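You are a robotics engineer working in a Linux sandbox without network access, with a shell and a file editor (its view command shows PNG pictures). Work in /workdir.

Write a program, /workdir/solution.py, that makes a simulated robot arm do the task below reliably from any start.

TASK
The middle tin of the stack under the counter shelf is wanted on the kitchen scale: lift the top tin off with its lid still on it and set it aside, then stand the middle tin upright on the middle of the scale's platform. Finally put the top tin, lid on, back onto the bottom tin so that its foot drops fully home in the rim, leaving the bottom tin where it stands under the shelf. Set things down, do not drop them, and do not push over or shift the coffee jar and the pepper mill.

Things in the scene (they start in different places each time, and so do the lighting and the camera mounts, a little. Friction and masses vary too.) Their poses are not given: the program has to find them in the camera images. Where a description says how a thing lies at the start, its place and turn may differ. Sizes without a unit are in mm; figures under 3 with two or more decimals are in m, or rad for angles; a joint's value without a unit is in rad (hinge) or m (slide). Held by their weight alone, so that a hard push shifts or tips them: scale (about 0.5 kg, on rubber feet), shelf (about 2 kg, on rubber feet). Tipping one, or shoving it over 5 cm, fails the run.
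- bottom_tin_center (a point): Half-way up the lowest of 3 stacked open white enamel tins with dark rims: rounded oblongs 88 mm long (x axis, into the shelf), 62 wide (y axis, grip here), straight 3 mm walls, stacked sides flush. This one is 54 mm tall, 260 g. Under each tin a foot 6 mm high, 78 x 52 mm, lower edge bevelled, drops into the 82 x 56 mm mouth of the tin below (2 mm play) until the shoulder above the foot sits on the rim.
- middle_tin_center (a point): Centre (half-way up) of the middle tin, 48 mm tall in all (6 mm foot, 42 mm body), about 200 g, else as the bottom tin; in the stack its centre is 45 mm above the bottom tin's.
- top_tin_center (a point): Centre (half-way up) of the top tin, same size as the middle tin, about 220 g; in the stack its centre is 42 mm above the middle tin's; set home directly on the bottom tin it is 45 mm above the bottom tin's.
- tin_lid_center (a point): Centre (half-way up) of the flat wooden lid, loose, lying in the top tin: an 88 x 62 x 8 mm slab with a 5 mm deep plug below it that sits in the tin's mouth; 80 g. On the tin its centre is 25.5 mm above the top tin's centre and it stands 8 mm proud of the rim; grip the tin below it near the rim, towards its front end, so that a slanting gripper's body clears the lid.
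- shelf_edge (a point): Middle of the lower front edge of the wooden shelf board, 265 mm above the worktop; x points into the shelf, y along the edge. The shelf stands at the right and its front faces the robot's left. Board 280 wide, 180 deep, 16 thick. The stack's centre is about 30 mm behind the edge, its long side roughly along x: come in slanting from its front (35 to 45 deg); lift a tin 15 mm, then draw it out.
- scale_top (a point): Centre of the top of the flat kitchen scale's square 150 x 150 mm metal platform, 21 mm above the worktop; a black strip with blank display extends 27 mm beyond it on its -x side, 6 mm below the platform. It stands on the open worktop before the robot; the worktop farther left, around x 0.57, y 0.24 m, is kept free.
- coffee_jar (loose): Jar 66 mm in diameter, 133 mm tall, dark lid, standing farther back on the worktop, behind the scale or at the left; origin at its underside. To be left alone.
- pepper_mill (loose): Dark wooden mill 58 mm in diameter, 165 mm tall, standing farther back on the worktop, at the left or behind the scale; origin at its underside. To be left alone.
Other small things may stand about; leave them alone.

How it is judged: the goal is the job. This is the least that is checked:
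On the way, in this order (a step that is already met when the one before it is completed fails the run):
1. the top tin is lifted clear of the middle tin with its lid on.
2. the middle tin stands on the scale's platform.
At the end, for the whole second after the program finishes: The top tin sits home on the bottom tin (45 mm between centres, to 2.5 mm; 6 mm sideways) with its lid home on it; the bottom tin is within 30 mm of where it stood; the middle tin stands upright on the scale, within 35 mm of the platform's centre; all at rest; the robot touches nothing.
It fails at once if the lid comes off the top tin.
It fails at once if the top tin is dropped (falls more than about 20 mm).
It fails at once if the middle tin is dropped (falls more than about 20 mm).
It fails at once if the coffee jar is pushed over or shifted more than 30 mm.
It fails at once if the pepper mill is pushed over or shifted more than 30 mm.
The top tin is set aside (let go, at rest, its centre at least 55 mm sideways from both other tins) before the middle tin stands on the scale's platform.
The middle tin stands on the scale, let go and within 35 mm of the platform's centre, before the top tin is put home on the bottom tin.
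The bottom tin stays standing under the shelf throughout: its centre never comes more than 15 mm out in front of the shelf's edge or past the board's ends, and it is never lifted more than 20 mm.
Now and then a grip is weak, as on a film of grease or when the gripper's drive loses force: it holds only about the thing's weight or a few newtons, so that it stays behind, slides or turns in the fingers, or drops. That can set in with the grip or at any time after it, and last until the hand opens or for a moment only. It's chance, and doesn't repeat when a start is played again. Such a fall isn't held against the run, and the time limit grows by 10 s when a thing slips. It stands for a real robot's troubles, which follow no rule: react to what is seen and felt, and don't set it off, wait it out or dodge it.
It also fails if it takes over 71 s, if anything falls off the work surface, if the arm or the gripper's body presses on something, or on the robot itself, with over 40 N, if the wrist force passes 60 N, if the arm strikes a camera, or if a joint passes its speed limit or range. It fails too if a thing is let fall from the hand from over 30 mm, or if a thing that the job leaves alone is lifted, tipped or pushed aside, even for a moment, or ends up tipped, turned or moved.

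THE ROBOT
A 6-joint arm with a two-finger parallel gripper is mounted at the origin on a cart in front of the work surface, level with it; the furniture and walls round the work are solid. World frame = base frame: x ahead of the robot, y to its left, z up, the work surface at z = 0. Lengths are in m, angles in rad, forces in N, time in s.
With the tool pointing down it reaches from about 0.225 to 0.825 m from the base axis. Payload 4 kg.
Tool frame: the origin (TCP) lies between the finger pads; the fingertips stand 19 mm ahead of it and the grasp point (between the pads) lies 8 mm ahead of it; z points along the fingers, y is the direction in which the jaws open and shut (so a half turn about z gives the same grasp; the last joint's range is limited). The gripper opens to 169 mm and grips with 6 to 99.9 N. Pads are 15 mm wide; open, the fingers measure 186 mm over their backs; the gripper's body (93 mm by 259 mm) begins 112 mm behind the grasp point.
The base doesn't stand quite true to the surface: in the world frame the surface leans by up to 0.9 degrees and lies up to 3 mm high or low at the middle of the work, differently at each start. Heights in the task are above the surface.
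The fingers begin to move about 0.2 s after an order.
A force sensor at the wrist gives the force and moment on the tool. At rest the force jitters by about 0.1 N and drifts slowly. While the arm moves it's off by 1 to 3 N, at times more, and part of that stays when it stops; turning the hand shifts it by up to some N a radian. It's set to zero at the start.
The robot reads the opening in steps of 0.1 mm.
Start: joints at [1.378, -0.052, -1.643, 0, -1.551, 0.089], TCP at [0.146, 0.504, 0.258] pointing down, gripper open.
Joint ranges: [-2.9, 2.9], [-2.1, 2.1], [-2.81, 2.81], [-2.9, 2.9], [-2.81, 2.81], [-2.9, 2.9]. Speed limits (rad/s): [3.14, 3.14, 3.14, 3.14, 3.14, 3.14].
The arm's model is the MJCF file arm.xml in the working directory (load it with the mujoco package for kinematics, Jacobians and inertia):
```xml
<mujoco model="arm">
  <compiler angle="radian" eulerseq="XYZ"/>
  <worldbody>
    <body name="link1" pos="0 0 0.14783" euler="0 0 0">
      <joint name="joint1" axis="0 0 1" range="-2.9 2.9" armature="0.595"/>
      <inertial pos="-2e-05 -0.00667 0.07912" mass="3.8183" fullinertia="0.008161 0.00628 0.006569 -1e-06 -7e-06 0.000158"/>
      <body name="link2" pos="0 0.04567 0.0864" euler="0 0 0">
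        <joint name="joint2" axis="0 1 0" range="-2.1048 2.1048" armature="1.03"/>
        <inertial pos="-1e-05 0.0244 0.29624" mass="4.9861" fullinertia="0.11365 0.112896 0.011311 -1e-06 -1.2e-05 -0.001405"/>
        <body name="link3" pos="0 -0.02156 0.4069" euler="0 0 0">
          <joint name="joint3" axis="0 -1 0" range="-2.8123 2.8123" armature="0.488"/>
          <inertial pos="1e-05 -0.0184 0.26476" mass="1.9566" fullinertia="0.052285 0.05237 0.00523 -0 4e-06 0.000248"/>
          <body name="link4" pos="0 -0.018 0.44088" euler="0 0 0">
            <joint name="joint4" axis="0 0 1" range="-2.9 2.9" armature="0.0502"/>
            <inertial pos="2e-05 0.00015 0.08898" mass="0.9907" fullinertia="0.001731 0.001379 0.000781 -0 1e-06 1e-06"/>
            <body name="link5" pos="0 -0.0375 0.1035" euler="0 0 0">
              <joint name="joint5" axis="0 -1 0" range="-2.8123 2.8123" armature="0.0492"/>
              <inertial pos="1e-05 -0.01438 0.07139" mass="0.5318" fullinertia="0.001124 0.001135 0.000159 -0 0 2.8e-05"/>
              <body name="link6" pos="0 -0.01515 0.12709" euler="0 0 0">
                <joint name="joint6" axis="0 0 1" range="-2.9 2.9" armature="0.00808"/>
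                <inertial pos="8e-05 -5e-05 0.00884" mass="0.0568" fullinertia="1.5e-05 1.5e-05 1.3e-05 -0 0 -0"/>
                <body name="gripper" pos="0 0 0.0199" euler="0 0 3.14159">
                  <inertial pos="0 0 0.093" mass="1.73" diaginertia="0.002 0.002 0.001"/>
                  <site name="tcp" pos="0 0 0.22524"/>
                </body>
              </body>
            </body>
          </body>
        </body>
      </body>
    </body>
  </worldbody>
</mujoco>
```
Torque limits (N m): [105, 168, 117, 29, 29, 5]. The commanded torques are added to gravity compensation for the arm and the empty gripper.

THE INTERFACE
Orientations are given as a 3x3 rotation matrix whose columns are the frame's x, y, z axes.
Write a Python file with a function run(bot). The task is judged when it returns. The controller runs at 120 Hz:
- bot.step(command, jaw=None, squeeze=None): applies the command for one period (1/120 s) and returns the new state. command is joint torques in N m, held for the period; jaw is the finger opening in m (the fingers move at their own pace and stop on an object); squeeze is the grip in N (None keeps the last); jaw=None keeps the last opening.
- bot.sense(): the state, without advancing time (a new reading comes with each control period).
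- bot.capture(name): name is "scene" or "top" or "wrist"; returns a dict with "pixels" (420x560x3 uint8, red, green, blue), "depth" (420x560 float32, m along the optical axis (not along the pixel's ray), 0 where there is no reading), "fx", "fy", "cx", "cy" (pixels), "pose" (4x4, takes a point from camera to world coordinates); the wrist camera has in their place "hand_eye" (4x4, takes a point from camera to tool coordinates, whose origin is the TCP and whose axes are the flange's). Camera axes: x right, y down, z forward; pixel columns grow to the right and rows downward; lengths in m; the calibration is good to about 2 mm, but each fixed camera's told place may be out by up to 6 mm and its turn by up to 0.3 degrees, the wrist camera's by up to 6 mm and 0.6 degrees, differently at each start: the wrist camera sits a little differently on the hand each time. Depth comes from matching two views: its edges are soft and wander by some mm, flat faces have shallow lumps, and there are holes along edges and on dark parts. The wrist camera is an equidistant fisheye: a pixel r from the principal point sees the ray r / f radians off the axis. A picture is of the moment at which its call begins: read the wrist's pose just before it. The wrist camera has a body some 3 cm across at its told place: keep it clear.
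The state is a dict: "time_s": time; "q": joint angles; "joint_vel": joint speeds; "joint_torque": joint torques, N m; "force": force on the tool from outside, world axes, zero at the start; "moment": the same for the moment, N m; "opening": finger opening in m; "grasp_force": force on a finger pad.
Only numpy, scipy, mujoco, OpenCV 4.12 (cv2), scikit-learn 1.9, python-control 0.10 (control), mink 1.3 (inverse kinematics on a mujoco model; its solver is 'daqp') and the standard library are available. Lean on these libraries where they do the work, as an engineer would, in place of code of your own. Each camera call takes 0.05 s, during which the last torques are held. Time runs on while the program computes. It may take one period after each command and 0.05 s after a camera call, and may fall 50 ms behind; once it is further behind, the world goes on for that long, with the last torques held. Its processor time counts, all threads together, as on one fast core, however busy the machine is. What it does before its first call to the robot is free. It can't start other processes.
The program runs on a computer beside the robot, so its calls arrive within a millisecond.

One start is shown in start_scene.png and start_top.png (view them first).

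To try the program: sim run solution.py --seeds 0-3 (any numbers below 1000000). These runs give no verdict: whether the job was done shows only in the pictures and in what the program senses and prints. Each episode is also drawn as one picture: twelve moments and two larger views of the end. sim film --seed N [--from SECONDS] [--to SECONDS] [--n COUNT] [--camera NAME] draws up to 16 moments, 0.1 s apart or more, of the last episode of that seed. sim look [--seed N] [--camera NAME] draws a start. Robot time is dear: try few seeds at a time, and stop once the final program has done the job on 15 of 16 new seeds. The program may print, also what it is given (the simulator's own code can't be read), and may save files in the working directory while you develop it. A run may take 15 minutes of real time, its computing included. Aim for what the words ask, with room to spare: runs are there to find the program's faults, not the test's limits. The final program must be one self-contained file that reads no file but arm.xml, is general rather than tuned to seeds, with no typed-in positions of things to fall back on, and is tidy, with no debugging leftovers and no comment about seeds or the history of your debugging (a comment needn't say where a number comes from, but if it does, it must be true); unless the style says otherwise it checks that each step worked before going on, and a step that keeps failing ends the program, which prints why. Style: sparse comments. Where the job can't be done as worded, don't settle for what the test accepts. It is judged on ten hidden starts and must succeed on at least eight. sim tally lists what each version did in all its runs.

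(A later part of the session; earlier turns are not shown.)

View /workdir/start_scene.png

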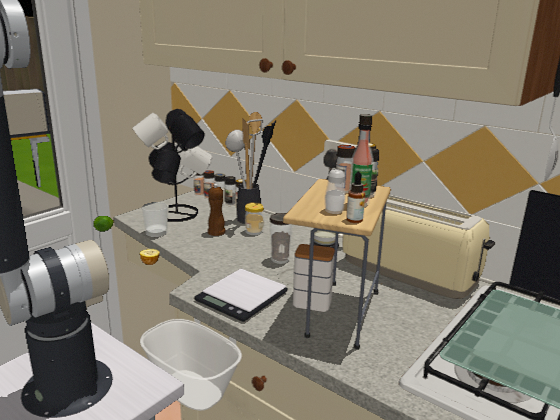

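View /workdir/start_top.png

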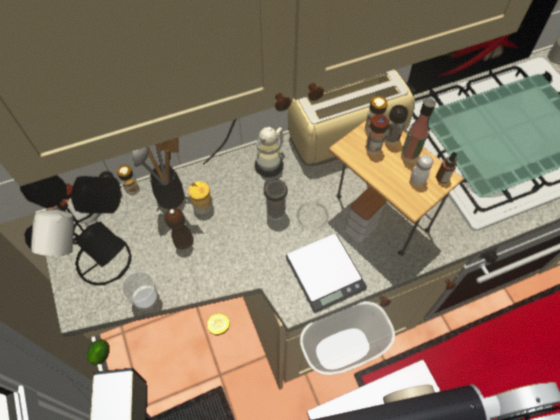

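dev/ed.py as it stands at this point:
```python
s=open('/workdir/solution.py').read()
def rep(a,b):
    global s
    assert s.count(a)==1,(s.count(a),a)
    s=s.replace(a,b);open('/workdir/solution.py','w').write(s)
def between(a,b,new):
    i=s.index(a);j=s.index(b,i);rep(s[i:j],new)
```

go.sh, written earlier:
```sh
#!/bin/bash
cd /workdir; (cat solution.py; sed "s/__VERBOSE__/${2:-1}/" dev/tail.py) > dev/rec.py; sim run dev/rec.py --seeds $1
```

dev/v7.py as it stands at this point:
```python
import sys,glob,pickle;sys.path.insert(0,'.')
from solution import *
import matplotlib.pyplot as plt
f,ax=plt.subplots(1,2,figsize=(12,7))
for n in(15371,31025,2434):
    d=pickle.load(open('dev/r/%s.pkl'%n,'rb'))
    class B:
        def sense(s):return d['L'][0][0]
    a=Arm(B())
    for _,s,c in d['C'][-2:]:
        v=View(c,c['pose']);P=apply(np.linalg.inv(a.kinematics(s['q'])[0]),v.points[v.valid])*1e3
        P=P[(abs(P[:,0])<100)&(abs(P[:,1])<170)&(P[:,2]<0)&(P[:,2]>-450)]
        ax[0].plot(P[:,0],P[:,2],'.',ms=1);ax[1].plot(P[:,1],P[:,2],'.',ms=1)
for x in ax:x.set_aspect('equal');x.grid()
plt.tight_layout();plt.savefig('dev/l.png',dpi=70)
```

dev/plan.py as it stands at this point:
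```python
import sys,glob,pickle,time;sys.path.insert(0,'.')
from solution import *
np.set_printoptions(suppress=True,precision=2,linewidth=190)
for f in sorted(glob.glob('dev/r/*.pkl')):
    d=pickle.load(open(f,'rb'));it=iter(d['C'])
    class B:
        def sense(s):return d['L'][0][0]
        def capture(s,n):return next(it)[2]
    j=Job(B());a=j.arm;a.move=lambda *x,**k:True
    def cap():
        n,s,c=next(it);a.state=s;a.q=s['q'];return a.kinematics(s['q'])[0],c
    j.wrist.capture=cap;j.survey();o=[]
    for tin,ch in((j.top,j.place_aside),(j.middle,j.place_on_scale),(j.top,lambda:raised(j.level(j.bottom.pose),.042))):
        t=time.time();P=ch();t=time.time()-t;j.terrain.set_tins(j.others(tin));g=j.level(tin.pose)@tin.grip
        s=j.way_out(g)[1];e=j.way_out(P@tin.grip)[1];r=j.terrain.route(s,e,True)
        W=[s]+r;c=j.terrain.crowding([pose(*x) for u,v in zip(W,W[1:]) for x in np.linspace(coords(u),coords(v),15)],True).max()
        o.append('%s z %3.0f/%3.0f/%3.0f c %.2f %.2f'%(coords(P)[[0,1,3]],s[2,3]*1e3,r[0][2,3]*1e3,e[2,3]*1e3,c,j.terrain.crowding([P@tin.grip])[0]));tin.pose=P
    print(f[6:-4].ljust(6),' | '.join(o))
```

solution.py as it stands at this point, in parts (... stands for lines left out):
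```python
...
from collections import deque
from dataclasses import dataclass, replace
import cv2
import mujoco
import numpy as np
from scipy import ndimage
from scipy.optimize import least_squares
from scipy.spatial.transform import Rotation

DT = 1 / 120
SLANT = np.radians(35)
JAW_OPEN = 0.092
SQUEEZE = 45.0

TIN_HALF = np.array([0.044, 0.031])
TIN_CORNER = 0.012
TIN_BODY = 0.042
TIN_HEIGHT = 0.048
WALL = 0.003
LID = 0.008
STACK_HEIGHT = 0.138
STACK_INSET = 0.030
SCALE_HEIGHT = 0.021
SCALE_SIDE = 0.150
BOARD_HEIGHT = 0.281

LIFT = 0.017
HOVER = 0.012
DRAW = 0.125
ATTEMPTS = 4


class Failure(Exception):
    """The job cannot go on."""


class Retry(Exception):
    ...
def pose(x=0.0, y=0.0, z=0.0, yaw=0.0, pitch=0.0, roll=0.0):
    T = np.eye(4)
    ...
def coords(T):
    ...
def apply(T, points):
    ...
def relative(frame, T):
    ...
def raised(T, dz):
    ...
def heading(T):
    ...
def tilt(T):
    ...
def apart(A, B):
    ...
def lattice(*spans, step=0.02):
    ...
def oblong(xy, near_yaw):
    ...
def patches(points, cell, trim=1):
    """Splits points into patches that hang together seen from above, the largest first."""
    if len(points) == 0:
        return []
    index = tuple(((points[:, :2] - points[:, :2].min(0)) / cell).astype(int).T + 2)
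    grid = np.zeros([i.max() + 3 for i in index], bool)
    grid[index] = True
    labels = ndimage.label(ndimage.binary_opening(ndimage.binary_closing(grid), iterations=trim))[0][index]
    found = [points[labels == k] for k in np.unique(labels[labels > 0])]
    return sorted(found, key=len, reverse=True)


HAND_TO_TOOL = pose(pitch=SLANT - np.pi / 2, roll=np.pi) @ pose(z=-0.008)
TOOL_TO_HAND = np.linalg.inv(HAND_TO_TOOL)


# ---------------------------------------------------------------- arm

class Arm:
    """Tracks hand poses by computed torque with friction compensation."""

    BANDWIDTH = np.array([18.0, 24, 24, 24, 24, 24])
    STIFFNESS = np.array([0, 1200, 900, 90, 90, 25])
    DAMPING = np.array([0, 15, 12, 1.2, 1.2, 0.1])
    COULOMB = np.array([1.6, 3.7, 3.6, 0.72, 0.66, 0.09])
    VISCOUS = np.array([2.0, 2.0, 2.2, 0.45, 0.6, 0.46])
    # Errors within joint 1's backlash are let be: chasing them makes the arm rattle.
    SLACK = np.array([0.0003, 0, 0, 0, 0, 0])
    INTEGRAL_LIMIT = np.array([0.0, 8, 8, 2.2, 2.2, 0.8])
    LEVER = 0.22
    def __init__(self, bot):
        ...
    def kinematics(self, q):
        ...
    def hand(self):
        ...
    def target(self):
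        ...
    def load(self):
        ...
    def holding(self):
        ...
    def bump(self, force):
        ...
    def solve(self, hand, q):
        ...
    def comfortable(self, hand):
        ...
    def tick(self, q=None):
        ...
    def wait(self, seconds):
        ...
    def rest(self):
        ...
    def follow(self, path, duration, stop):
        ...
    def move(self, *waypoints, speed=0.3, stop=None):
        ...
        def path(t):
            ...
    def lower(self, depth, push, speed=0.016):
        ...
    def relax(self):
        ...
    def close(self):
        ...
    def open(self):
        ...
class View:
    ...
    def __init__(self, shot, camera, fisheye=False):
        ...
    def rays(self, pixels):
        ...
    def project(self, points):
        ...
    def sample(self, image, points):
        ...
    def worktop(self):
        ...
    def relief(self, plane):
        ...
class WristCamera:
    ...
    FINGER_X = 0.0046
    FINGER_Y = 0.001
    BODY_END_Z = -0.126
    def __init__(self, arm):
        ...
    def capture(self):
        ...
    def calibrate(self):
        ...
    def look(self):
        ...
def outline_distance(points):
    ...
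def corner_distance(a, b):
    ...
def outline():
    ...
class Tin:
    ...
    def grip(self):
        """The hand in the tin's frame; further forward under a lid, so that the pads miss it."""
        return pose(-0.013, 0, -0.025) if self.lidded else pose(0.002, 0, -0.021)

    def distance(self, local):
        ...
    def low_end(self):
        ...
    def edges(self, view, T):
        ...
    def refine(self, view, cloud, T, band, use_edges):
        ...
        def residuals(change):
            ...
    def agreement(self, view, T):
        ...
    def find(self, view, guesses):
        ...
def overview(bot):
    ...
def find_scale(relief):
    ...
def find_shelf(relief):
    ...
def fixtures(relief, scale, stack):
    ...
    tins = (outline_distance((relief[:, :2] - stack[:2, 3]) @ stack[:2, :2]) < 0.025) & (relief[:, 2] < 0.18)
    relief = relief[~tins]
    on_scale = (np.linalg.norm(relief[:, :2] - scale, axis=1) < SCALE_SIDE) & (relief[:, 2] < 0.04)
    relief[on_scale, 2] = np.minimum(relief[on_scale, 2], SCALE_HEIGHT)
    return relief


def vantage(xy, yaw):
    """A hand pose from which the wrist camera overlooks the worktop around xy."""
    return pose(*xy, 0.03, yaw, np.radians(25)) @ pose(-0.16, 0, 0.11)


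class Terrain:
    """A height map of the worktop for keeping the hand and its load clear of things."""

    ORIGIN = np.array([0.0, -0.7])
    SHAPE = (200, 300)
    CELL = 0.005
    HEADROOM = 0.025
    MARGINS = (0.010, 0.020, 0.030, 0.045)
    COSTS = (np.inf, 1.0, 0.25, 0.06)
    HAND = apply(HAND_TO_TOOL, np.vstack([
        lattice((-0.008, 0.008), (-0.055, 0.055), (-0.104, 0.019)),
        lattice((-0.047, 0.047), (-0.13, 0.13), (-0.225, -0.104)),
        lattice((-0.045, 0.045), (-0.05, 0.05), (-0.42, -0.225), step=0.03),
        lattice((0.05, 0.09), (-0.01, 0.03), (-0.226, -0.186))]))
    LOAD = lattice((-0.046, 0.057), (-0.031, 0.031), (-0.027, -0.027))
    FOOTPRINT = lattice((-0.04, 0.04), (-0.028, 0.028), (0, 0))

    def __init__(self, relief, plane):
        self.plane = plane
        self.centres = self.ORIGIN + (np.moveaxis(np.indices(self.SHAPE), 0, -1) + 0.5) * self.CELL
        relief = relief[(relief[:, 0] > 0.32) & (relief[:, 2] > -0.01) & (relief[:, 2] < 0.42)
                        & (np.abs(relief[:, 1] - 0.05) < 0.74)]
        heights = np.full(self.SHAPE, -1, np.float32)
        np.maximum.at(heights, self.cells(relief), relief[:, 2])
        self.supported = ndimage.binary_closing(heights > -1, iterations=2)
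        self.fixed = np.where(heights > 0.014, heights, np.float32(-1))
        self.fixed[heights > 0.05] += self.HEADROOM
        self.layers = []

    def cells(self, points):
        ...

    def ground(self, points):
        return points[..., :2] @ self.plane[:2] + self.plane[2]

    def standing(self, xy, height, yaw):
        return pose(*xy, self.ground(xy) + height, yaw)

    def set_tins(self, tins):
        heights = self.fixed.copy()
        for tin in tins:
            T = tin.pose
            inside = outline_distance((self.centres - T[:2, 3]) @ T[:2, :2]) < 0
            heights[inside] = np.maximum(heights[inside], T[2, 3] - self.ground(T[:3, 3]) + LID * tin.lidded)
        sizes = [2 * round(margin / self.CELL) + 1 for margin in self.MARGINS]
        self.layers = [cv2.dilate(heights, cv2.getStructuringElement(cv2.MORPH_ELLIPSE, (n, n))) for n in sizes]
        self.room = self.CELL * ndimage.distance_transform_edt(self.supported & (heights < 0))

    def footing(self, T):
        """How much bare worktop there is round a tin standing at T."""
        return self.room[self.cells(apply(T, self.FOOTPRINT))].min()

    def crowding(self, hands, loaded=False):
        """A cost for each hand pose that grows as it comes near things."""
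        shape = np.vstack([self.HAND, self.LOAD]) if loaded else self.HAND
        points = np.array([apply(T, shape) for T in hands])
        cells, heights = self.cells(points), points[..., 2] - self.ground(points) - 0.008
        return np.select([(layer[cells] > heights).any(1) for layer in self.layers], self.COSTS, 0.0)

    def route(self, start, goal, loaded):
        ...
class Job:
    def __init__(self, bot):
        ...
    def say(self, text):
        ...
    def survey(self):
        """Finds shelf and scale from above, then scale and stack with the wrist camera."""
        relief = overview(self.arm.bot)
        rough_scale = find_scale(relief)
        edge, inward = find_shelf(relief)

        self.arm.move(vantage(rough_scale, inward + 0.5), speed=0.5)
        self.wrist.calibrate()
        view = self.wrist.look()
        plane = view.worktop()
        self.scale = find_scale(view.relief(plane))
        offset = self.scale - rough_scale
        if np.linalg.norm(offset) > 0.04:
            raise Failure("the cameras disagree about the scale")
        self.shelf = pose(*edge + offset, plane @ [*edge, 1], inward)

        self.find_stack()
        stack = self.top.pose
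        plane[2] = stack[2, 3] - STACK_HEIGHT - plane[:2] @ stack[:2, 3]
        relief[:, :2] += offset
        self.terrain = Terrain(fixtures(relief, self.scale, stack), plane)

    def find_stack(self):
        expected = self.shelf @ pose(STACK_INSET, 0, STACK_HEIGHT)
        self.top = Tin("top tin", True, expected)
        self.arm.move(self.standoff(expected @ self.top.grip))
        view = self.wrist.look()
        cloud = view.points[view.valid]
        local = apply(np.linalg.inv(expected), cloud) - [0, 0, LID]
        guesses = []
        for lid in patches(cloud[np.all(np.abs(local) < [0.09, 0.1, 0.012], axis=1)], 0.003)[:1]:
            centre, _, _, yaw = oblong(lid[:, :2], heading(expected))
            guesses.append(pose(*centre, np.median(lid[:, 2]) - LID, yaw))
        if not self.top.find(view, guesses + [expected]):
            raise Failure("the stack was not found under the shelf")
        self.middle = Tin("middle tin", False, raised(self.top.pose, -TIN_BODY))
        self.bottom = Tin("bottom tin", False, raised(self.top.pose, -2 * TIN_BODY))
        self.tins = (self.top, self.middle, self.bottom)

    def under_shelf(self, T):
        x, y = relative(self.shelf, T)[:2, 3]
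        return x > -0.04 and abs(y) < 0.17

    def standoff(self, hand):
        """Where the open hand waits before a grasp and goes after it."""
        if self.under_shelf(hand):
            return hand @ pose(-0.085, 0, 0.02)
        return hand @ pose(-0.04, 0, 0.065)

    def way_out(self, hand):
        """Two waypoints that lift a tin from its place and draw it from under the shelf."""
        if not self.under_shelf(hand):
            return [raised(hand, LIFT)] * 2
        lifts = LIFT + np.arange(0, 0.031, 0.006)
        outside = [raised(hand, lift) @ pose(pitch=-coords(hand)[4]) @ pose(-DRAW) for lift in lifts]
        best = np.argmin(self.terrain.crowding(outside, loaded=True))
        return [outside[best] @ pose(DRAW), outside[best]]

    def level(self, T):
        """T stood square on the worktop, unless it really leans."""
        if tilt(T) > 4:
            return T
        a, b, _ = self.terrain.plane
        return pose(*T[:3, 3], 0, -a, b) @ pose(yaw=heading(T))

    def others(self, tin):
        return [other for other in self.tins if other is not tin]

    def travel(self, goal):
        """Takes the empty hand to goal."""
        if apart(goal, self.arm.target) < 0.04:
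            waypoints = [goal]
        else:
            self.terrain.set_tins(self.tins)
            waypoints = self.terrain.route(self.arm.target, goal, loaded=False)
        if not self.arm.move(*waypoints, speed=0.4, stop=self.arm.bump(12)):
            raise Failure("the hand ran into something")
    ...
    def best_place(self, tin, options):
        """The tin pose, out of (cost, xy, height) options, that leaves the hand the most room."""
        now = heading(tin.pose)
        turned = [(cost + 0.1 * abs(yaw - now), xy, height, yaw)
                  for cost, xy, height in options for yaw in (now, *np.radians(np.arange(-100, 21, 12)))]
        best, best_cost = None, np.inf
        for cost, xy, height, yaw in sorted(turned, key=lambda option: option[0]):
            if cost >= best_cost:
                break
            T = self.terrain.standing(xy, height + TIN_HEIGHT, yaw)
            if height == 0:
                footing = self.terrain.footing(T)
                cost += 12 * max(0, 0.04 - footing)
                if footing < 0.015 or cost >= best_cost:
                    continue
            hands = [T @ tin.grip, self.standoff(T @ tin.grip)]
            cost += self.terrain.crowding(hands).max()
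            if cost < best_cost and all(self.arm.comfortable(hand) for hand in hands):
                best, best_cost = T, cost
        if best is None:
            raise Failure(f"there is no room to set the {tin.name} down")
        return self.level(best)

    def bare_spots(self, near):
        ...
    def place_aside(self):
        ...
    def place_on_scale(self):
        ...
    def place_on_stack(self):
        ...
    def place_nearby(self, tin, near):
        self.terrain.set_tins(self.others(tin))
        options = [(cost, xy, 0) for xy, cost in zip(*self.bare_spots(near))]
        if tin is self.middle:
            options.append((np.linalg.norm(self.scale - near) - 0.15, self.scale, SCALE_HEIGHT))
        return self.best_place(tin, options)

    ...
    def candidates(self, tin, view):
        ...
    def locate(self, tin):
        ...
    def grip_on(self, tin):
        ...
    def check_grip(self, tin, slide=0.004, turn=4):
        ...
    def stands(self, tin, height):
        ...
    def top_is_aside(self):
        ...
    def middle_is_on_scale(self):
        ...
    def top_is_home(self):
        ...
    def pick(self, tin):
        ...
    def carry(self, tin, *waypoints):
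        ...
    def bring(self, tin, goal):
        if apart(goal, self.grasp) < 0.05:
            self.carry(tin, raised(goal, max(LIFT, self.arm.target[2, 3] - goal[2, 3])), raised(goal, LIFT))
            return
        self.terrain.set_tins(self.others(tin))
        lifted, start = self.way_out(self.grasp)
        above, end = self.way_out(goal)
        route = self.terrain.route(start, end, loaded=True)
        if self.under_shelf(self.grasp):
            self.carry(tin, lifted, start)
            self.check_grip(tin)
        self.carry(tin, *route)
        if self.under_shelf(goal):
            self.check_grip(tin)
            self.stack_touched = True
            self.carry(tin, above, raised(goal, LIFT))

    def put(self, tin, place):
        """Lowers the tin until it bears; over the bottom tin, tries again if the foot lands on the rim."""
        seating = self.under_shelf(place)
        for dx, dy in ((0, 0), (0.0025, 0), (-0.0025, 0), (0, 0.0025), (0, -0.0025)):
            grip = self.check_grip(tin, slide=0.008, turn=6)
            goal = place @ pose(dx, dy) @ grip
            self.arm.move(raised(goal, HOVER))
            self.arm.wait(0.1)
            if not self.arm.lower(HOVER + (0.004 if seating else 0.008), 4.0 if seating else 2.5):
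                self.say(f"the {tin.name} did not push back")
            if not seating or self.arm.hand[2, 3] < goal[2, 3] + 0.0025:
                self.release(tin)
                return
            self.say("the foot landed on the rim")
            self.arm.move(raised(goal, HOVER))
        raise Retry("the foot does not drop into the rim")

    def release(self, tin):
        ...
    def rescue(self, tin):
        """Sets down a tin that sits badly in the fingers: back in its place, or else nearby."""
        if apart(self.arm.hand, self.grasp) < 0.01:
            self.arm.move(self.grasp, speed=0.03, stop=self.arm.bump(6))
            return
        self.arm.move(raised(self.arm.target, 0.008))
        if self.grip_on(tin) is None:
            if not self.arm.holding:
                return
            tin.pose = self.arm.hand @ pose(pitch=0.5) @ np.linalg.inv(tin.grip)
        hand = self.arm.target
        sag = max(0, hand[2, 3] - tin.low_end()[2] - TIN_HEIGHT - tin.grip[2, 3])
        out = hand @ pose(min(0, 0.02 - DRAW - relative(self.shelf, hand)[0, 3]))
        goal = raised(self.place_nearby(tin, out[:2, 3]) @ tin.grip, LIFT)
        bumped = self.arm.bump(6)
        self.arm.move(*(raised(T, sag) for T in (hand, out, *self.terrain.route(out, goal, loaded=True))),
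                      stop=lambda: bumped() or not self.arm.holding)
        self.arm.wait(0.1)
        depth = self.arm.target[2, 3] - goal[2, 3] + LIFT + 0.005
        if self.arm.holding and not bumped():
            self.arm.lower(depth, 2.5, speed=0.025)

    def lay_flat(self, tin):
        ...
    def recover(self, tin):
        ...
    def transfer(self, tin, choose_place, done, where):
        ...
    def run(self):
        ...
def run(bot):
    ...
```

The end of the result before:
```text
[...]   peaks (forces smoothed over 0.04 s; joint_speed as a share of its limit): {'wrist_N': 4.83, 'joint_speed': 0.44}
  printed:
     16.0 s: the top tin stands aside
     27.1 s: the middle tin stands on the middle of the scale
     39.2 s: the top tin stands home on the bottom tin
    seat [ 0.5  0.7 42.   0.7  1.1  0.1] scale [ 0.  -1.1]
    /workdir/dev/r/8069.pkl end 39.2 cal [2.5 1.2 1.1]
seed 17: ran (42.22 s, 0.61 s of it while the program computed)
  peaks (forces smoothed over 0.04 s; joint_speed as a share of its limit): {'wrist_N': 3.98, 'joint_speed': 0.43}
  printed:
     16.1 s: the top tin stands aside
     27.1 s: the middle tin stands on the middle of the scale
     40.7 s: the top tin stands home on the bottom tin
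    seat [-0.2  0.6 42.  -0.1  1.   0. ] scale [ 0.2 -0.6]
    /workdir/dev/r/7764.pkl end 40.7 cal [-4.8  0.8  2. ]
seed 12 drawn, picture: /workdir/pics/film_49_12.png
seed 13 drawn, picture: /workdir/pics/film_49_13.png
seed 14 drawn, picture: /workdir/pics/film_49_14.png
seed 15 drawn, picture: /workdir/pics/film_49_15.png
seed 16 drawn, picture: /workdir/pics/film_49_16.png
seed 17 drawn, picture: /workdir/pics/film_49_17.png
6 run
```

```bash
cd /workdir; cat > dev/map.py <<'E'
import sys,glob,pickle,time;sys.path.insert(0,'.')
from solution import *
import matplotlib.pyplot as plt
fig,ax=plt.subplots(len(sys.argv)-1,3,figsize=(18,5*(len(sys.argv)-1)),squeeze=False)
for n,A in zip(sys.argv[1:],ax):
    d=pickle.load(open('dev/r/%s.pkl'%n,'rb'));it=iter(d['C'])
    class B:
        def sense(s):return d['L'][0][0]
        def capture(s,n):return next(it)[2]
    j=Job(B());a=j.arm;a.move=lambda *x,**k:True
    def cap():
        n,s,c=next(it);a.state=s;a.q=s['q'];return a.kinematics(s['q'])[0],c
    j.wrist.capture=cap;j.survey();W=[];j.carry=lambda t,*w:W.extend(w);j.check_grip=lambda t:0
    for x,(tin,ch) in zip(A,((j.top,j.place_aside),(j.middle,j.place_on_scale),(j.top,lambda:raised(j.level(j.bottom.pose),.042)))):
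        P=ch();j.grasp=j.level(tin.pose)@tin.grip;W[:]=[j.grasp];j.bring(tin,P@tin.grip);tin.pose=P
        x.imshow(j.terrain.layers[0][::-1,::-1],cmap='turbo',extent=(.8,-.7,0,1),vmin=-.02,vmax=.3);x.set_xlim(.5,-.4);x.set_ylim(.25,.9)
        for w in W:
            b=apply(w@HAND_TO_TOOL,np.array([[.047,-.13,-.104],[.047,.13,-.104],[-.047,.13,-.225],[-.047,-.13,-.225],[.047,-.13,-.104]]));x.plot(b[:,1],b[:,0],'w',lw=.6);x.plot(w[1,3],w[0,3],'w.')
        x.set_title(' '.join('%d'%(w[2,3]*1e3) for w in W))
plt.tight_layout();plt.savefig('dev/l.png',dpi=75)
E
python dev/map.py 26608 17085
```

View /workdir/dev/l.png

View /workdir/pics/film_49_13.png

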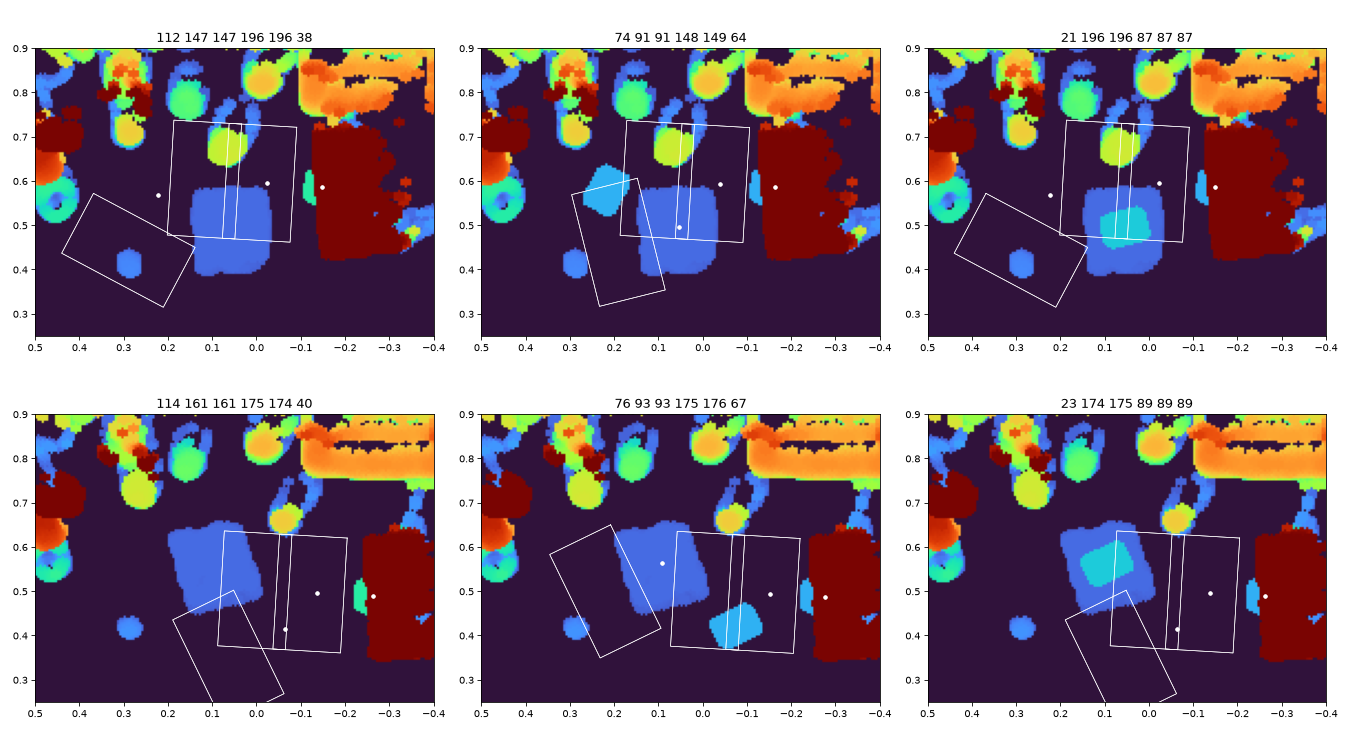

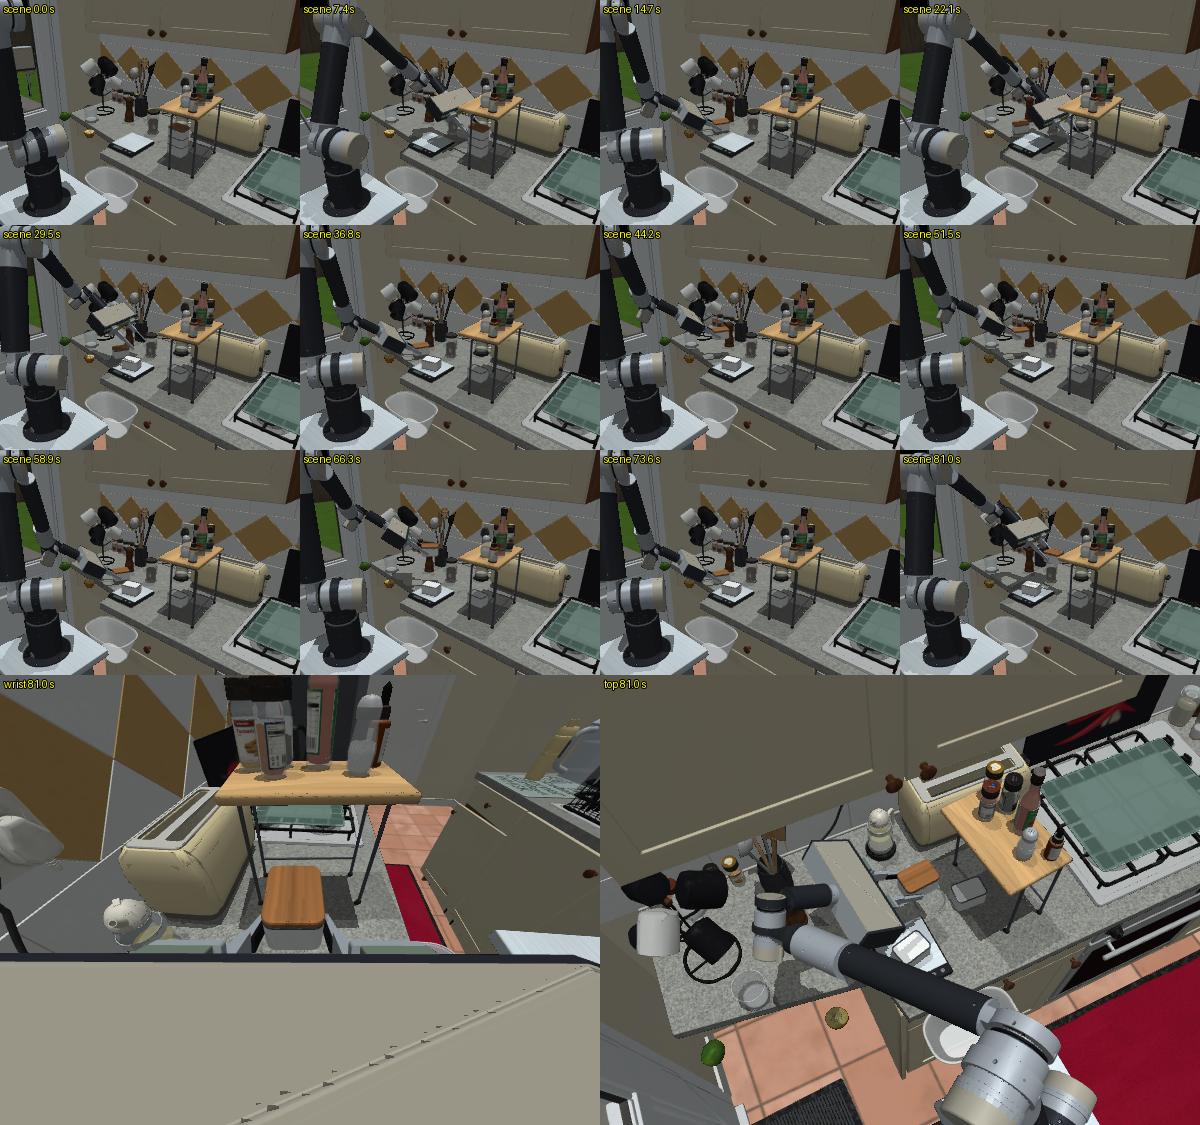

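```bash
cd /workdir; PYTHONPATH=dev python - <<'E'
from ed import *
rep("SLANT = np.radians(35)","SLANT = np.radians(43)")
rep("LEVER = 0.22","LEVER = 0.2")
rep("np.radians(25)) @ pose(-0.16, 0, 0.11)","np.radians(17)) @ pose(-0.143, 0, 0.131)")
rep("pose(-0.013, 0, -0.025) if self.lidded else pose(0.002, 0, -0.021)","pose(-0.017, 0, -0.025) if self.lidded else pose(-0.002, 0, -0.021)")
rep("LOAD = lattice((-0.046, 0.057)","LOAD = lattice((-0.042, 0.061)")
rep("def __init__(self, relief, plane):","def __init__(self, relief, plane, shelf):")
rep('''        self.layers = []
''','''        x, y = np.moveaxis((self.centres - shelf[:2, 3]) @ shelf[:2, :2], -1, 0)
        self.bay = (np.abs(y) < 0.11) & (x > -0.03) & (x < 0.14) & (heights > 0.05)
        self.set_tins([])
''')
rep("    HEADROOM = 0.025\n","    HEADROOM = 0.025\n    BAY_HEIGHT = 0.22\n")
between("    def set_tins","    def footing",'''    def set_tins(self, tins):
        """Grows two maps by each margin: one with the bay under the shelf open, one with it solid."""
        maps = np.array([np.where(self.bay, np.float32(-1), self.fixed), self.fixed])
        for tin in tins:
            T = tin.pose
            inside = outline_distance((self.centres - T[:2, 3]) @ T[:2, :2]) < 0
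            maps[:, inside] = np.maximum(maps[:, inside], T[2, 3] - self.ground(T[:3, 3]) + LID * tin.lidded)
        discs = [cv2.getStructuringElement(cv2.MORPH_ELLIPSE, (2 * round(margin / self.CELL) + 1,) * 2)
                 for margin in self.MARGINS]
        self.layers = [np.array([cv2.dilate(heights, disc) for heights in maps]) for disc in discs]
        self.room = self.CELL * ndimage.distance_transform_edt(self.supported & (maps[1] < 0))

''')
rep('''        cells, heights = self.cells(points), points[..., 2] - self.ground(points) - 0.008
''','''        heights = points[..., 2] - self.ground(points) - 0.008
        cells = ((heights > self.BAY_HEIGHT).astype(int), *self.cells(points))
''')
rep("self.scale, stack), plane)","self.scale, stack), plane, self.shelf)")
between("    def standoff(self","    def level",'''    def way_out(self, hand):
        """Two waypoints that lift a tin and draw it from under the shelf, swerving if need be."""
        if not self.under_shelf(hand):
            return [raised(hand, LIFT)] * 2
        spare = max(0, HIGHEST_UNDER_SHELF - (hand[2, 3] - self.terrain.ground(hand[:3, 3])) - LIFT)
        options = sorted((5 * rise + side + 0.3 * turn, rise, side, turn)
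                         for rise in np.arange(0, spare + 0.001, 0.008)
                         for side in (0, 0.035, 0.07) for turn in (0, 0.25, 0.5))
        best, best_cost = None, np.inf
        for cost, rise, side, turn in options:
            if cost >= best_cost:
                break
            lifted = coords(raised(hand, LIFT + rise))
            outside = lifted + np.r_[apply(pose(yaw=heading(hand)), np.array([-DRAW, -side, 0])), turn, 0, 0]
            crowding = self.terrain.crowding([pose(*c) for c in np.linspace(lifted, outside, 9)[3:]], loaded=True)
            cost += crowding.max() + crowding.mean()
            if cost < best_cost:
                best, best_cost = [pose(*lifted), pose(*outside)], cost
        if best is None:
            raise Failure("there is no clear way in front of the shelf")
        return best

''')
rep("DRAW = 0.125\n","DRAW = 0.125\nHIGHEST_UNDER_SHELF = 0.14\n")
rep('''def vantage(''','''def standoff(hand):
    """Where the open hand waits before a grasp and goes after it."""
    return hand @ pose(-0.055, 0, 0.06)


def vantage(''')
import ed
ed.s=ed.s.replace("self.standoff(","standoff(")
between("        out = hand @ pose(min(0","        self.arm.wait(0.1)\n        depth",'''        self.terrain.set_tins(self.others(tin))
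        lifted, out = self.way_out(raised(hand, -LIFT))
        goal = raised(self.place_nearby(tin, out[:2, 3]) @ tin.grip, LIFT)
        bumped = self.arm.bump(6)
        self.arm.move(*(raised(T, sag) for T in (lifted, out, *self.terrain.route(out, goal, loaded=True))),
                      stop=lambda: bumped() or not self.arm.holding)
''')
rep('''near):
        self.terrain.set_tins(self.others(tin))
''','''near):
''')
E
python - <<'E'
s=open('/workdir/dev/plan.py').read()
s=s.replace("        s=j.way_out(g)","        j.terrain.set_tins(j.tins);e0=j.terrain.route(H,standoff(g),False)[0][2,3];H=standoff(P@tin.grip);j.terrain.set_tins(j.others(tin));o.append('e%3.0f'%(e0*1e3))\n        s=j.way_out(g)").replace("o=[]","o=[];H=a.target")
open('/workdir/dev/plan.py','w').write(s)
E
OMP_NUM_THREADS=1 python dev/plan.py;  python dev/map.py 26608 17085
```

View /workdir/dev/l.png

```text
13468  e134 | [ 0.59  0.19 -0.7 ] z 140/ 69/ 44 c 0.06 0.00 | e 88 | [ 0.49  0.01 -1.42] z  93/ 93/ 69 c 0.00 0.00 | e112 | [ 0.52 -0.28 -1.42] z  44/118/ 98 c 0.00 inf
15232  e169 | [ 0.59  0.27 -0.07] z 134/ 61/ 33 c 0.06 0.06 | e 76 | [ 0.52  0.1  -1.4 ] z  88/ 85/ 59 c 0.00 0.00 | e102 | [ 0.52 -0.12 -1.4 ] z  33/107/100 c 0.06 inf
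15371  e175 | [ 0.57  0.13 -0.91] z 138/ 67/ 45 c 0.06 0.00 | e 88 | [ 0.49 -0.03 -1.47] z  91/ 91/ 67 c 0.00 0.00 | e111 | [ 0.54 -0.22 -1.47] z  45/119/112 c 0.06 inf
17085  e176 | [ 0.42 -0.12 -1.63] z 140/ 43/ 41 c 0.06 0.00 | e 83 | [ 0.56  0.09 -1.12] z  94/103/ 67 c 0.00 0.00 | e110 | [ 0.49 -0.28 -1.63] z  41/ 43/ 98 c 0.00 inf
17667  e173 | [ 0.64 -0.21 -0.91] z 137/ 42/ 39 c 0.25 0.06 | e 83 | [ 0.52 -0.02 -1.5 ] z  91/102/ 66 c 0.06 0.00 | e110 | [ 0.53 -0.32 -1.5 ] z  39/ 89/ 95 c 0.06 inf
17826  e174 | [ 0.59 -0.21 -1.12] z 139/ 42/ 42 c 0.25 0.06 | e 84 | [ 0.54 -0.   -1.28] z  93/102/ 66 c 0.00 0.00 | e108 | [ 0.49 -0.33 -1.28] z  42/ 44/ 97 c 0.25 inf
2411   e175 | [ 0.68 -0.14 -0.7 ] z 139/ 67/ 39 c 1.00 0.06 | e101 | [ 0.55  0.02 -1.2 ] z  93/ 91/ 63 c 0.00 0.00 | e106 | [ 0.51 -0.26 -1.2 ] z  39/ 89/ 97 c 1.00 inf
2434   e171 | [ 0.58  0.25 -0.07] z 135/ 64/ 41 c 0.25 0.06 | e 84 | [ 0.49  0.07 -1.48] z  88/ 87/ 64 c 0.00 0.00 | e107 | [ 0.56 -0.16 -1.48] z  41/115/109 c 0.25 inf
26608  e173 | [ 0.64  0.19 -0.7 ] z 137/197/ 38 c 0.06 0.06 | e101 | [ 0.49  0.05 -1.33] z 131/137/ 65 c 0.00 0.00 | e108 | [ 0.59 -0.16 -1.63] z  38/196/135 c 0.06 inf
2809   e133 | [ 0.58  0.2  -0.7 ] z 136/ 65/ 38 c 0.06 0.00 | e 81 | [ 0.53  0.02 -1.28] z  90/ 89/ 63 c 0.00 0.00 | e106 | [ 0.52 -0.15 -1.28] z  38/112/110 c 0.00 inf
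28472  e177 | [ 0.59 -0.02 -1.33] z 140/ 44/ 41 c 0.06 0.00 | e 84 | [ 0.47  0.2  -1.33] z  94/104/ 67 c 0.00 0.00 | e111 | [ 0.5  -0.18 -1.47] z  41/ 43/ 98 c 0.06 inf
31025  e135 | [ 0.58 -0.13 -1.12] z 138/ 43/ 39 c 0.06 0.00 | e 83 | [ 0.51  0.11 -1.34] z  92/103/ 66 c 0.00 0.00 | e109 | [ 0.49 -0.27 -1.34] z  39/ 41/ 96 c 0.06 inf
3341   e168 | [ 0.6  -0.02 -0.91] z 132/ 37/ 37 c 0.06 0.00 | e 80 | [ 0.49  0.19 -1.33] z  85/ 97/ 62 c 0.00 0.00 | e106 | [ 0.49 -0.2  -1.5 ] z  37/ 39/ 90 c 0.06 inf
6992   e130 | [ 0.58  0.25 -0.49] z 135/ 64/ 42 c 0.06 0.06 | e 85 | [ 0.48  0.1  -1.17] z  89/ 88/ 65 c 0.00 0.00 | e108 | [ 0.55 -0.12 -1.17] z  42/116/109 c 0.06 inf
7764   e172 | [ 0.57  0.23 -0.07] z 135/ 65/ 43 c 0.06 0.00 | e 85 | [ 0.51  0.05 -1.31] z  89/ 88/ 65 c 0.00 0.00 | e109 | [ 0.55 -0.2  -1.31] z  43/117/109 c 0.00 inf
8069   e178 | [ 0.58 -0.2  -0.91] z 142/ 46/ 43 c 0.06 0.00 | e 86 | [ 0.48  0.06 -1.31] z  96/106/ 68 c 0.00 0.00 | e111 | [ 0.51 -0.33 -1.31] z  43/ 93/100 c 0.00 inf
8210   e168 | [ 0.67 -0.23 -0.91] z 131/ 61/ 35 c 1.00 0.06 | e 79 | [ 0.51 -0.04 -1.12] z  85/ 85/ 62 c 0.00 0.00 | e124 | [ 0.5  -0.32 -1.63] z  35/ 61/ 89 c 1.00 inf
8570   e125 | [ 0.65  0.15 -0.91] z 130/ 61/ 40 c 0.06 0.06 | e 84 | [ 0.5   0.04 -1.45] z  84/ 84/ 63 c 0.00 0.00 | e107 | [ 0.54 -0.23 -1.45] z  40/114/ 88 c 0.06 inf
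Traceback (most recent call last):
  File "/workdir/dev/map.py", line 16, in <module>
    x.imshow(j.terrain.layers[0][::-1,::-1],cmap='turbo',extent=(.8,-.7,0,1),vmin=-.02,vmax=.3);x.set_xlim(.5,-.4);x.set_ylim(.25,.9)
    ~~~~~~~~^^^^^^^^^^^^^^^^^^^^^^^^^^^^^^^^^^^^^^^^^^^^^^^^^^^^^^^^^^^^^^^^^^^^^^^^^^^^^^^^^^^
TypeError: Invalid shape (2, 200, 300) for image data
```

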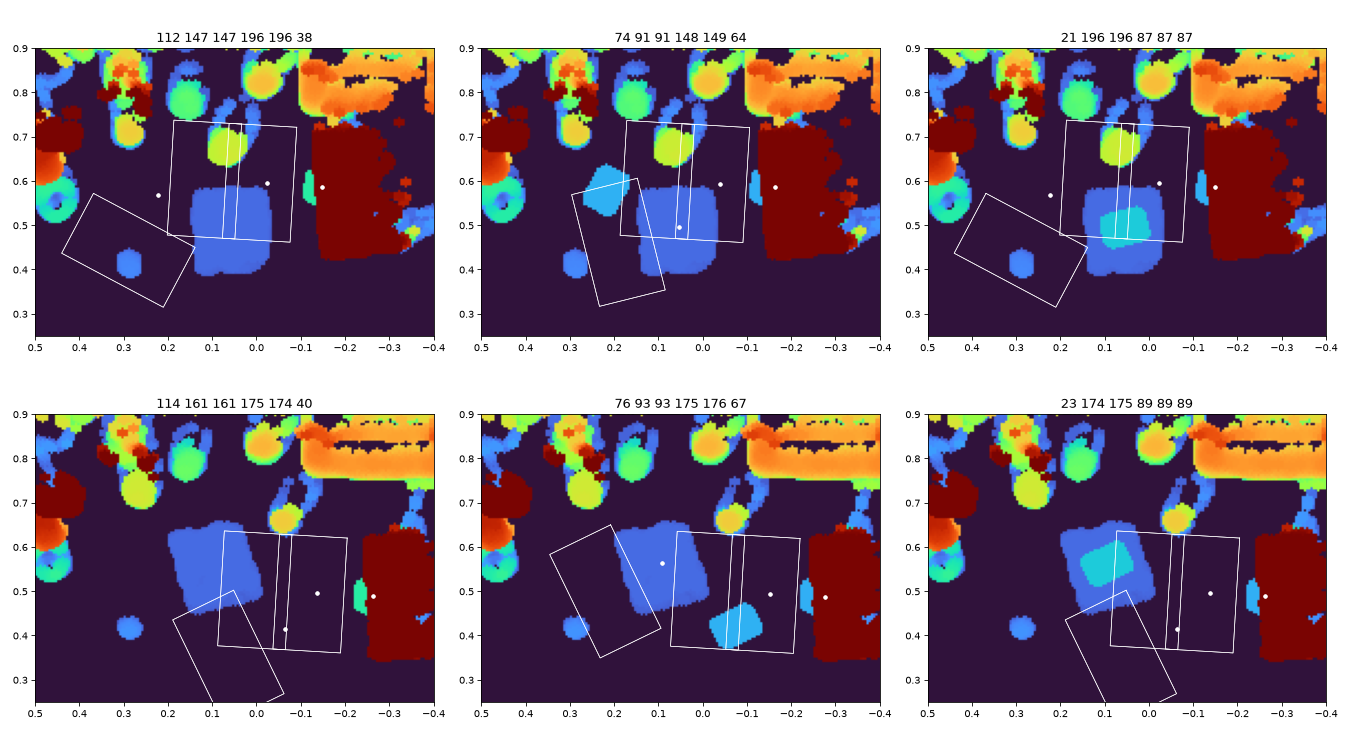

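```bash
cd /workdir; sed -i 's/layers\[0\]\[::-1/layers[0][0][::-1/' dev/map.py; PYTHONPATH=dev python - <<'E'
from ed import *
rep("cost += self.terrain.crowding(hands).max()\n","cost += max(*self.terrain.crowding(hands), *self.terrain.crowding([raised(hands[0], LIFT)], loaded=True))\n")
E
OMP_NUM_THREADS=1 python dev/plan.py | cut -c1-60,116-; dev/go.sh 13 1; dev/go.sh 12,2 0
```

```text
13468  e134 | [ 0.59  0.19 -0.7 ] z 140/ 69/ 44 c 0.06 0.00 | e112 | [ 0.52 -0.28 -1.42] z  44/118/ 98 c 0.00 inf
15232  e169 | [ 0.59  0.27 -0.07] z 134/ 61/ 33 c 0.06 0.06 | e102 | [ 0.52 -0.12 -1.4 ] z  33/107/100 c 0.06 inf
15371  e175 | [ 0.6   0.13 -0.91] z 138/ 67/ 45 c 0.06 0.00 | e111 | [ 0.54 -0.22 -1.47] z  45/119/112 c 0.00 inf
17085  e176 | [ 0.42 -0.12 -1.63] z 140/ 43/ 41 c 0.06 0.00 | e110 | [ 0.49 -0.28 -1.63] z  41/ 43/ 98 c 0.00 inf
17667  e173 | [ 0.64 -0.21 -0.91] z 137/ 42/ 39 c 0.25 0.06 | e110 | [ 0.53 -0.32 -1.5 ] z  39/ 89/ 95 c 0.06 inf
17826  e174 | [ 0.57  0.19 -0.7 ] z 139/ 66/ 40 c 0.06 0.00 | e108 | [ 0.49 -0.33 -1.28] z  40/114/ 97 c 0.00 inf
2411   e175 | [ 0.67 -0.14 -0.91] z 139/ 67/ 39 c 1.00 0.06 | e106 | [ 0.51 -0.26 -1.2 ] z  39/ 89/ 97 c 1.00 inf
2434   e171 | [ 0.58  0.25 -0.07] z 135/ 64/ 41 c 0.25 0.06 | e107 | [ 0.56 -0.16 -1.48] z  41/115/109 c 0.25 inf
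26608  e173 | [ 0.64  0.19 -0.7 ] z 137/197/ 38 c 0.06 0.06 | e108 | [ 0.59 -0.16 -1.63] z  38/196/135 c 0.06 inf
2809   e133 | [ 0.58  0.2  -0.7 ] z 136/ 65/ 38 c 0.06 0.00 | e106 | [ 0.52 -0.15 -1.28] z  38/112/110 c 0.00 inf
28472  e177 | [ 0.59 -0.02 -1.33] z 140/ 44/ 41 c 0.06 0.00 | e111 | [ 0.5  -0.18 -1.47] z  41/ 43/ 98 c 0.06 inf
31025  e135 | [ 0.58 -0.13 -1.12] z 138/ 43/ 39 c 0.06 0.00 | e109 | [ 0.49 -0.27 -1.34] z  39/ 41/ 96 c 0.06 inf
3341   e168 | [ 0.6  -0.02 -0.91] z 132/ 37/ 37 c 0.06 0.00 | e106 | [ 0.49 -0.2  -1.5 ] z  37/ 39/ 90 c 0.06 inf
6992   e130 | [ 0.58  0.25 -0.49] z 135/ 64/ 42 c 0.06 0.06 | e108 | [ 0.55 -0.12 -1.17] z  42/116/109 c 0.06 inf
7764   e172 | [ 0.57  0.23 -0.07] z 135/ 65/ 43 c 0.06 0.00 | e109 | [ 0.55 -0.2  -1.31] z  43/117/109 c 0.00 inf
8069   e178 | [ 0.58 -0.2  -0.91] z 142/ 46/ 43 c 0.06 0.00 | e111 | [ 0.51 -0.33 -1.31] z  43/ 93/100 c 0.00 inf
8210   e168 | [ 0.67 -0.23 -0.91] z 131/ 61/ 35 c 1.00 0.06 | e124 | [ 0.5  -0.32 -1.63] z  35/ 61/ 89 c 1.00 inf
8570   e125 | [ 0.65  0.15 -0.91] z 130/ 61/ 40 c 0.06 0.06 | e107 | [ 0.54 -0.23 -1.45] z  40/114/ 88 c 0.06 inf
seed 13: stopped at 52.43 s: the program stopped with an error, or used up its computing time (52.43 s, 1.41 s of it while the program computed)
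  peaks (forces smoothed over 0.04 s; joint_speed as a share of its limit): {'wrist_N': 7.19, 'joint_speed': 0.44}
  printed:
    Traceback (most recent call last):
      File "/workdir/dev/rec.py", line 1050, in run
        pickle.dump(dict(L=r.L, C=r.C, F=r.F, cal=J[0].wrist.correction), open(name, 'wb'))
        ~~~~~~~~~~~^^^^^^^^^^^^^^^^^^^^^^^^^^^^^^^^^^^^^^^^^^^^^^^^^^^^^^^^^^^^^^^^^^^^^^^^
    OSError: [Errno 27] File too large
         5.0 #6 top True [ 586.5 -161.3  138.2  -93.2    1.    -1.2] hand [-62.8 -31.1  37.   10.2  -1.2   1. ] 1.00
         6.2 #7 top True [ 587.4 -160.8  138.1  -92.9    1.2   -0.6] hand [-72.9  -0.6  33.5  -0.2  -1.2   0.2] 0.99
         7.4 #8 top True [ 587.6 -161.   137.6  -93.2    1.1   -0.8] hand [-17.7   0.  -24.6   0.5  -1.2   0.3] 1.00
      8.4 s: the fingers have no firm hold of the top tin
         8.5 #9 top True [ 587.2 -161.1  137.5  -93.3    1.1   -0.8] hand [-17.    0.8 -25.2   0.3  -1.2   0.3] 1.00
         9.9 #10 top True [ 587.1 -161.   138.1  -93.6    1.3   -0.5] hand [-73.3   0.3  32.5   0.5  -1.5  -0. ] 0.99
        10.7 #11 top True [ 587.1 -160.8  138.1  -93.     1.5   -0.5] hand [-73.1   0.6  33.3  -0.5  -1.5   0.2] 0.99
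        11.8 #12 top True [ 587.3 -161.1  137.5  -93.6    1.    -0.8] hand [-17.8   0.  -24.6   0.7  -1.1   0.4] 1.00
        13.3 #13 top True [ 586.6 -159.3  138.1  -93.9    1.1   -0.8] hand [-15.9   0.7 -22.1   0.3  -1.1   0.3] 0.99
     13.3 s: the top tin stays behind
        13.8 #14 top True [ 587.  -161.2  137.6  -93.7    0.9   -0.7] hand [-15.9   0.7 -22.2   0.2  -1.3   0.3] 1.00
        15.2 #15 top True [ 586.7 -161.   138.1  -94.     1.2   -0.7] hand [-72.3   0.2  35.4   0.5  -1.6   0.3] 1.00
        16.0 #16 top True [ 586.8 -161.   138.1  -93.8    1.5   -0.9] hand [-73.1   0.1  33.3  -0.2  -1.5   0.5] 0.99
        17.2 #17 top True [ 587.  -161.2  137.6  -93.9    1.    -0.8] hand [-17.8   0.1 -24.7   0.2  -1.1   0.4] 1.00
        18.6 #18 top True [ 586.4 -160.7  141.7  -94.     1.2   -0.8] hand [-17.2   0.5 -25.3   0.1  -1.1   0.3] 1.00
        19.2 #19 top True [ 586.4 -161.1  154.5  -93.7    1.    -0.9] hand [-17.2   0.8 -25.4  -0.2  -1.1   0.5] 1.00
        20.7 #20 top True [560.3 -34.8 162.9 -93.7   0.7  -0.9] hand [-17.5   0.7 -25.5  -0.1  -0.7   0.5] 1.00
        23.8 #21 top True [637.9 186.6  64.9 -40.    1.2  -0.7] hand [-17.4   0.5 -25.4   0.   -0.9   0.3] 1.00
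        26.4 #22 top True [637.4 186.4  49.1 -39.7   1.2  -0.1] hand [-73.3   1.4  32.9  -0.4  -1.1  -0. ] 1.00
     26.4 s: the top tin stands aside
        28.8 #23 mid True [ 587.2 -160.2   95.8  -92.9   -0.7   -0.6] hand [-56.8  -0.3  40.   -0.2   0.6   0.2] 1.00
        29.9 #24 mid True [ 587.4 -160.1   95.1  -92.7   -0.3   -0.6] hand [ -3.2   0.2 -20.1  -0.1   0.2   0.1] 0.98
        31.5 #25 mid True [ 587.1 -159.9  111.8  -92.6   -0.1   -0.7] hand [ -3.2   0.7 -20.9  -0.   -0.    0.3] 0.99
        33.1 #26 mid True [557.9 -34.5 146.8 -93.1   4.6  -0.4] hand [ -1.6   0.4 -15.8   0.4  -4.7  -0.1] 0.98
     33.1 s: the middle tin slid 5 mm and turned 5 deg in the fingers
        33.7 #27 mid True [557.8 -34.5 154.6 -93.    4.6  -0.2] hand [ -1.6   0.3 -15.7   0.3  -4.7  -0.3] 0.98
        36.7 #28 mid True [494.9  53.9  73.  -76.2   4.6  -0.4] hand [ -1.5   0.7 -15.8   0.2  -4.7  -0.1] 0.98
        38.0 #29 mid True [493.8  56.9  70.7 -76.2  -0.5  -0.5] hand [-54.2   0.7  46.9   0.3   0.4   0.1] 0.99
     38.0 s: the middle tin stands on the middle of the scale
        39.5 #30 bot True [ 586.8 -160.6   53.9  -93.1   -0.6   -0.6] hand [-54.8  -0.7  85.8   0.1   0.5   0.1] 0.99
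        41.5 #31 top True [637.4 186.5  49.2 -40.1   1.2  -0.5] hand [-72.5  -0.9  33.9   0.3  -0.9   0.2] 0.99
        42.7 #32 top True [637.7 186.8  48.6 -40.    1.   -0.5] hand [-18.2   0.7 -24.4   0.1  -0.7   0.2] 0.99
        44.1 #33 top True [637.6 187.3  52.1 -40.    1.3  -0.6] hand [-17.8   0.5 -25.1   0.3  -0.9   0.2] 0.99
        44.7 #34 top True [637.9 185.9  65.5 -39.7   1.1  -0.4] hand [-17.8   0.9 -25.1  -0.2  -0.9  -0. ] 1.00
        47.9 #35 top True [558.6 -34.  161.3 -93.3   0.4  -0.5] hand [-18.1   0.5 -25.1   0.3  -0.5   0.1] 1.00
        49.5 #36 top True [ 586.7 -160.4  112.9  -92.8    1.    -0.6] hand [-17.6   0.8 -25.1  -0.2  -1.1   0.1] 1.00
        52.3 #37 top True [ 587.  -161.3   96.   -92.7    1.2   -0.8] hand [-74.2   1.   32.7  -0.2  -1.7   0.3] 0.99
     52.3 s: the top tin stands home on the bottom tin
    seat [ 0.7 -0.1 42.1  0.4  1.3 -0.4] scale [-1.1  1.9]
    /workdir/dev/r/26608.pkl end 52.3 cal [-1.4 -2.9  1.3]
seed 13 drawn, picture: /workdir/pics/film_50_13.png
1 run
seed 12: ran (41.22 s, 0.21 s of it while the program computed)
  peaks (forces smoothed over 0.04 s; joint_speed as a share of its limit): {'wrist_N': 4.19, 'joint_speed': 0.46}
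  printed:
     15.7 s: the top tin stands aside
     26.6 s: the middle tin stands on the middle of the scale
     39.7 s: the top tin stands home on the bottom tin
    seat [-0.6  1.7 41.9  0.1  1.1 -0.3] scale [0.9 0.4]
    /workdir/dev/r/17085.pkl end 39.7 cal [-3.1  0.5  2.4]
seed 2: ran (48.48 s, 0.74 s of it while the program computed)
  peaks (forces smoothed over 0.04 s; joint_speed as a share of its limit): {'wrist_N': 4.74, 'joint_speed': 0.44}
  printed:
     16.8 s: the top tin stands aside
     21.4 s: the middle tin slid 16 mm and turned 0 deg in the fingers
     32.6 s: the middle tin stands on the middle of the scale
     46.9 s: the top tin stands home on the bottom tin
    seat [ 0.3  0.3 43.   0.1  0.1 -0.1] scale [-0.9  1.2]
    /workdir/dev/r/2434.pkl end 46.9 cal [ 3.6 -0.8 -2.7]
seed 2 drawn, picture: /workdir/pics/film_52_2.png
seed 12 drawn, picture: /workdir/pics/film_52_12.png
2 run
```

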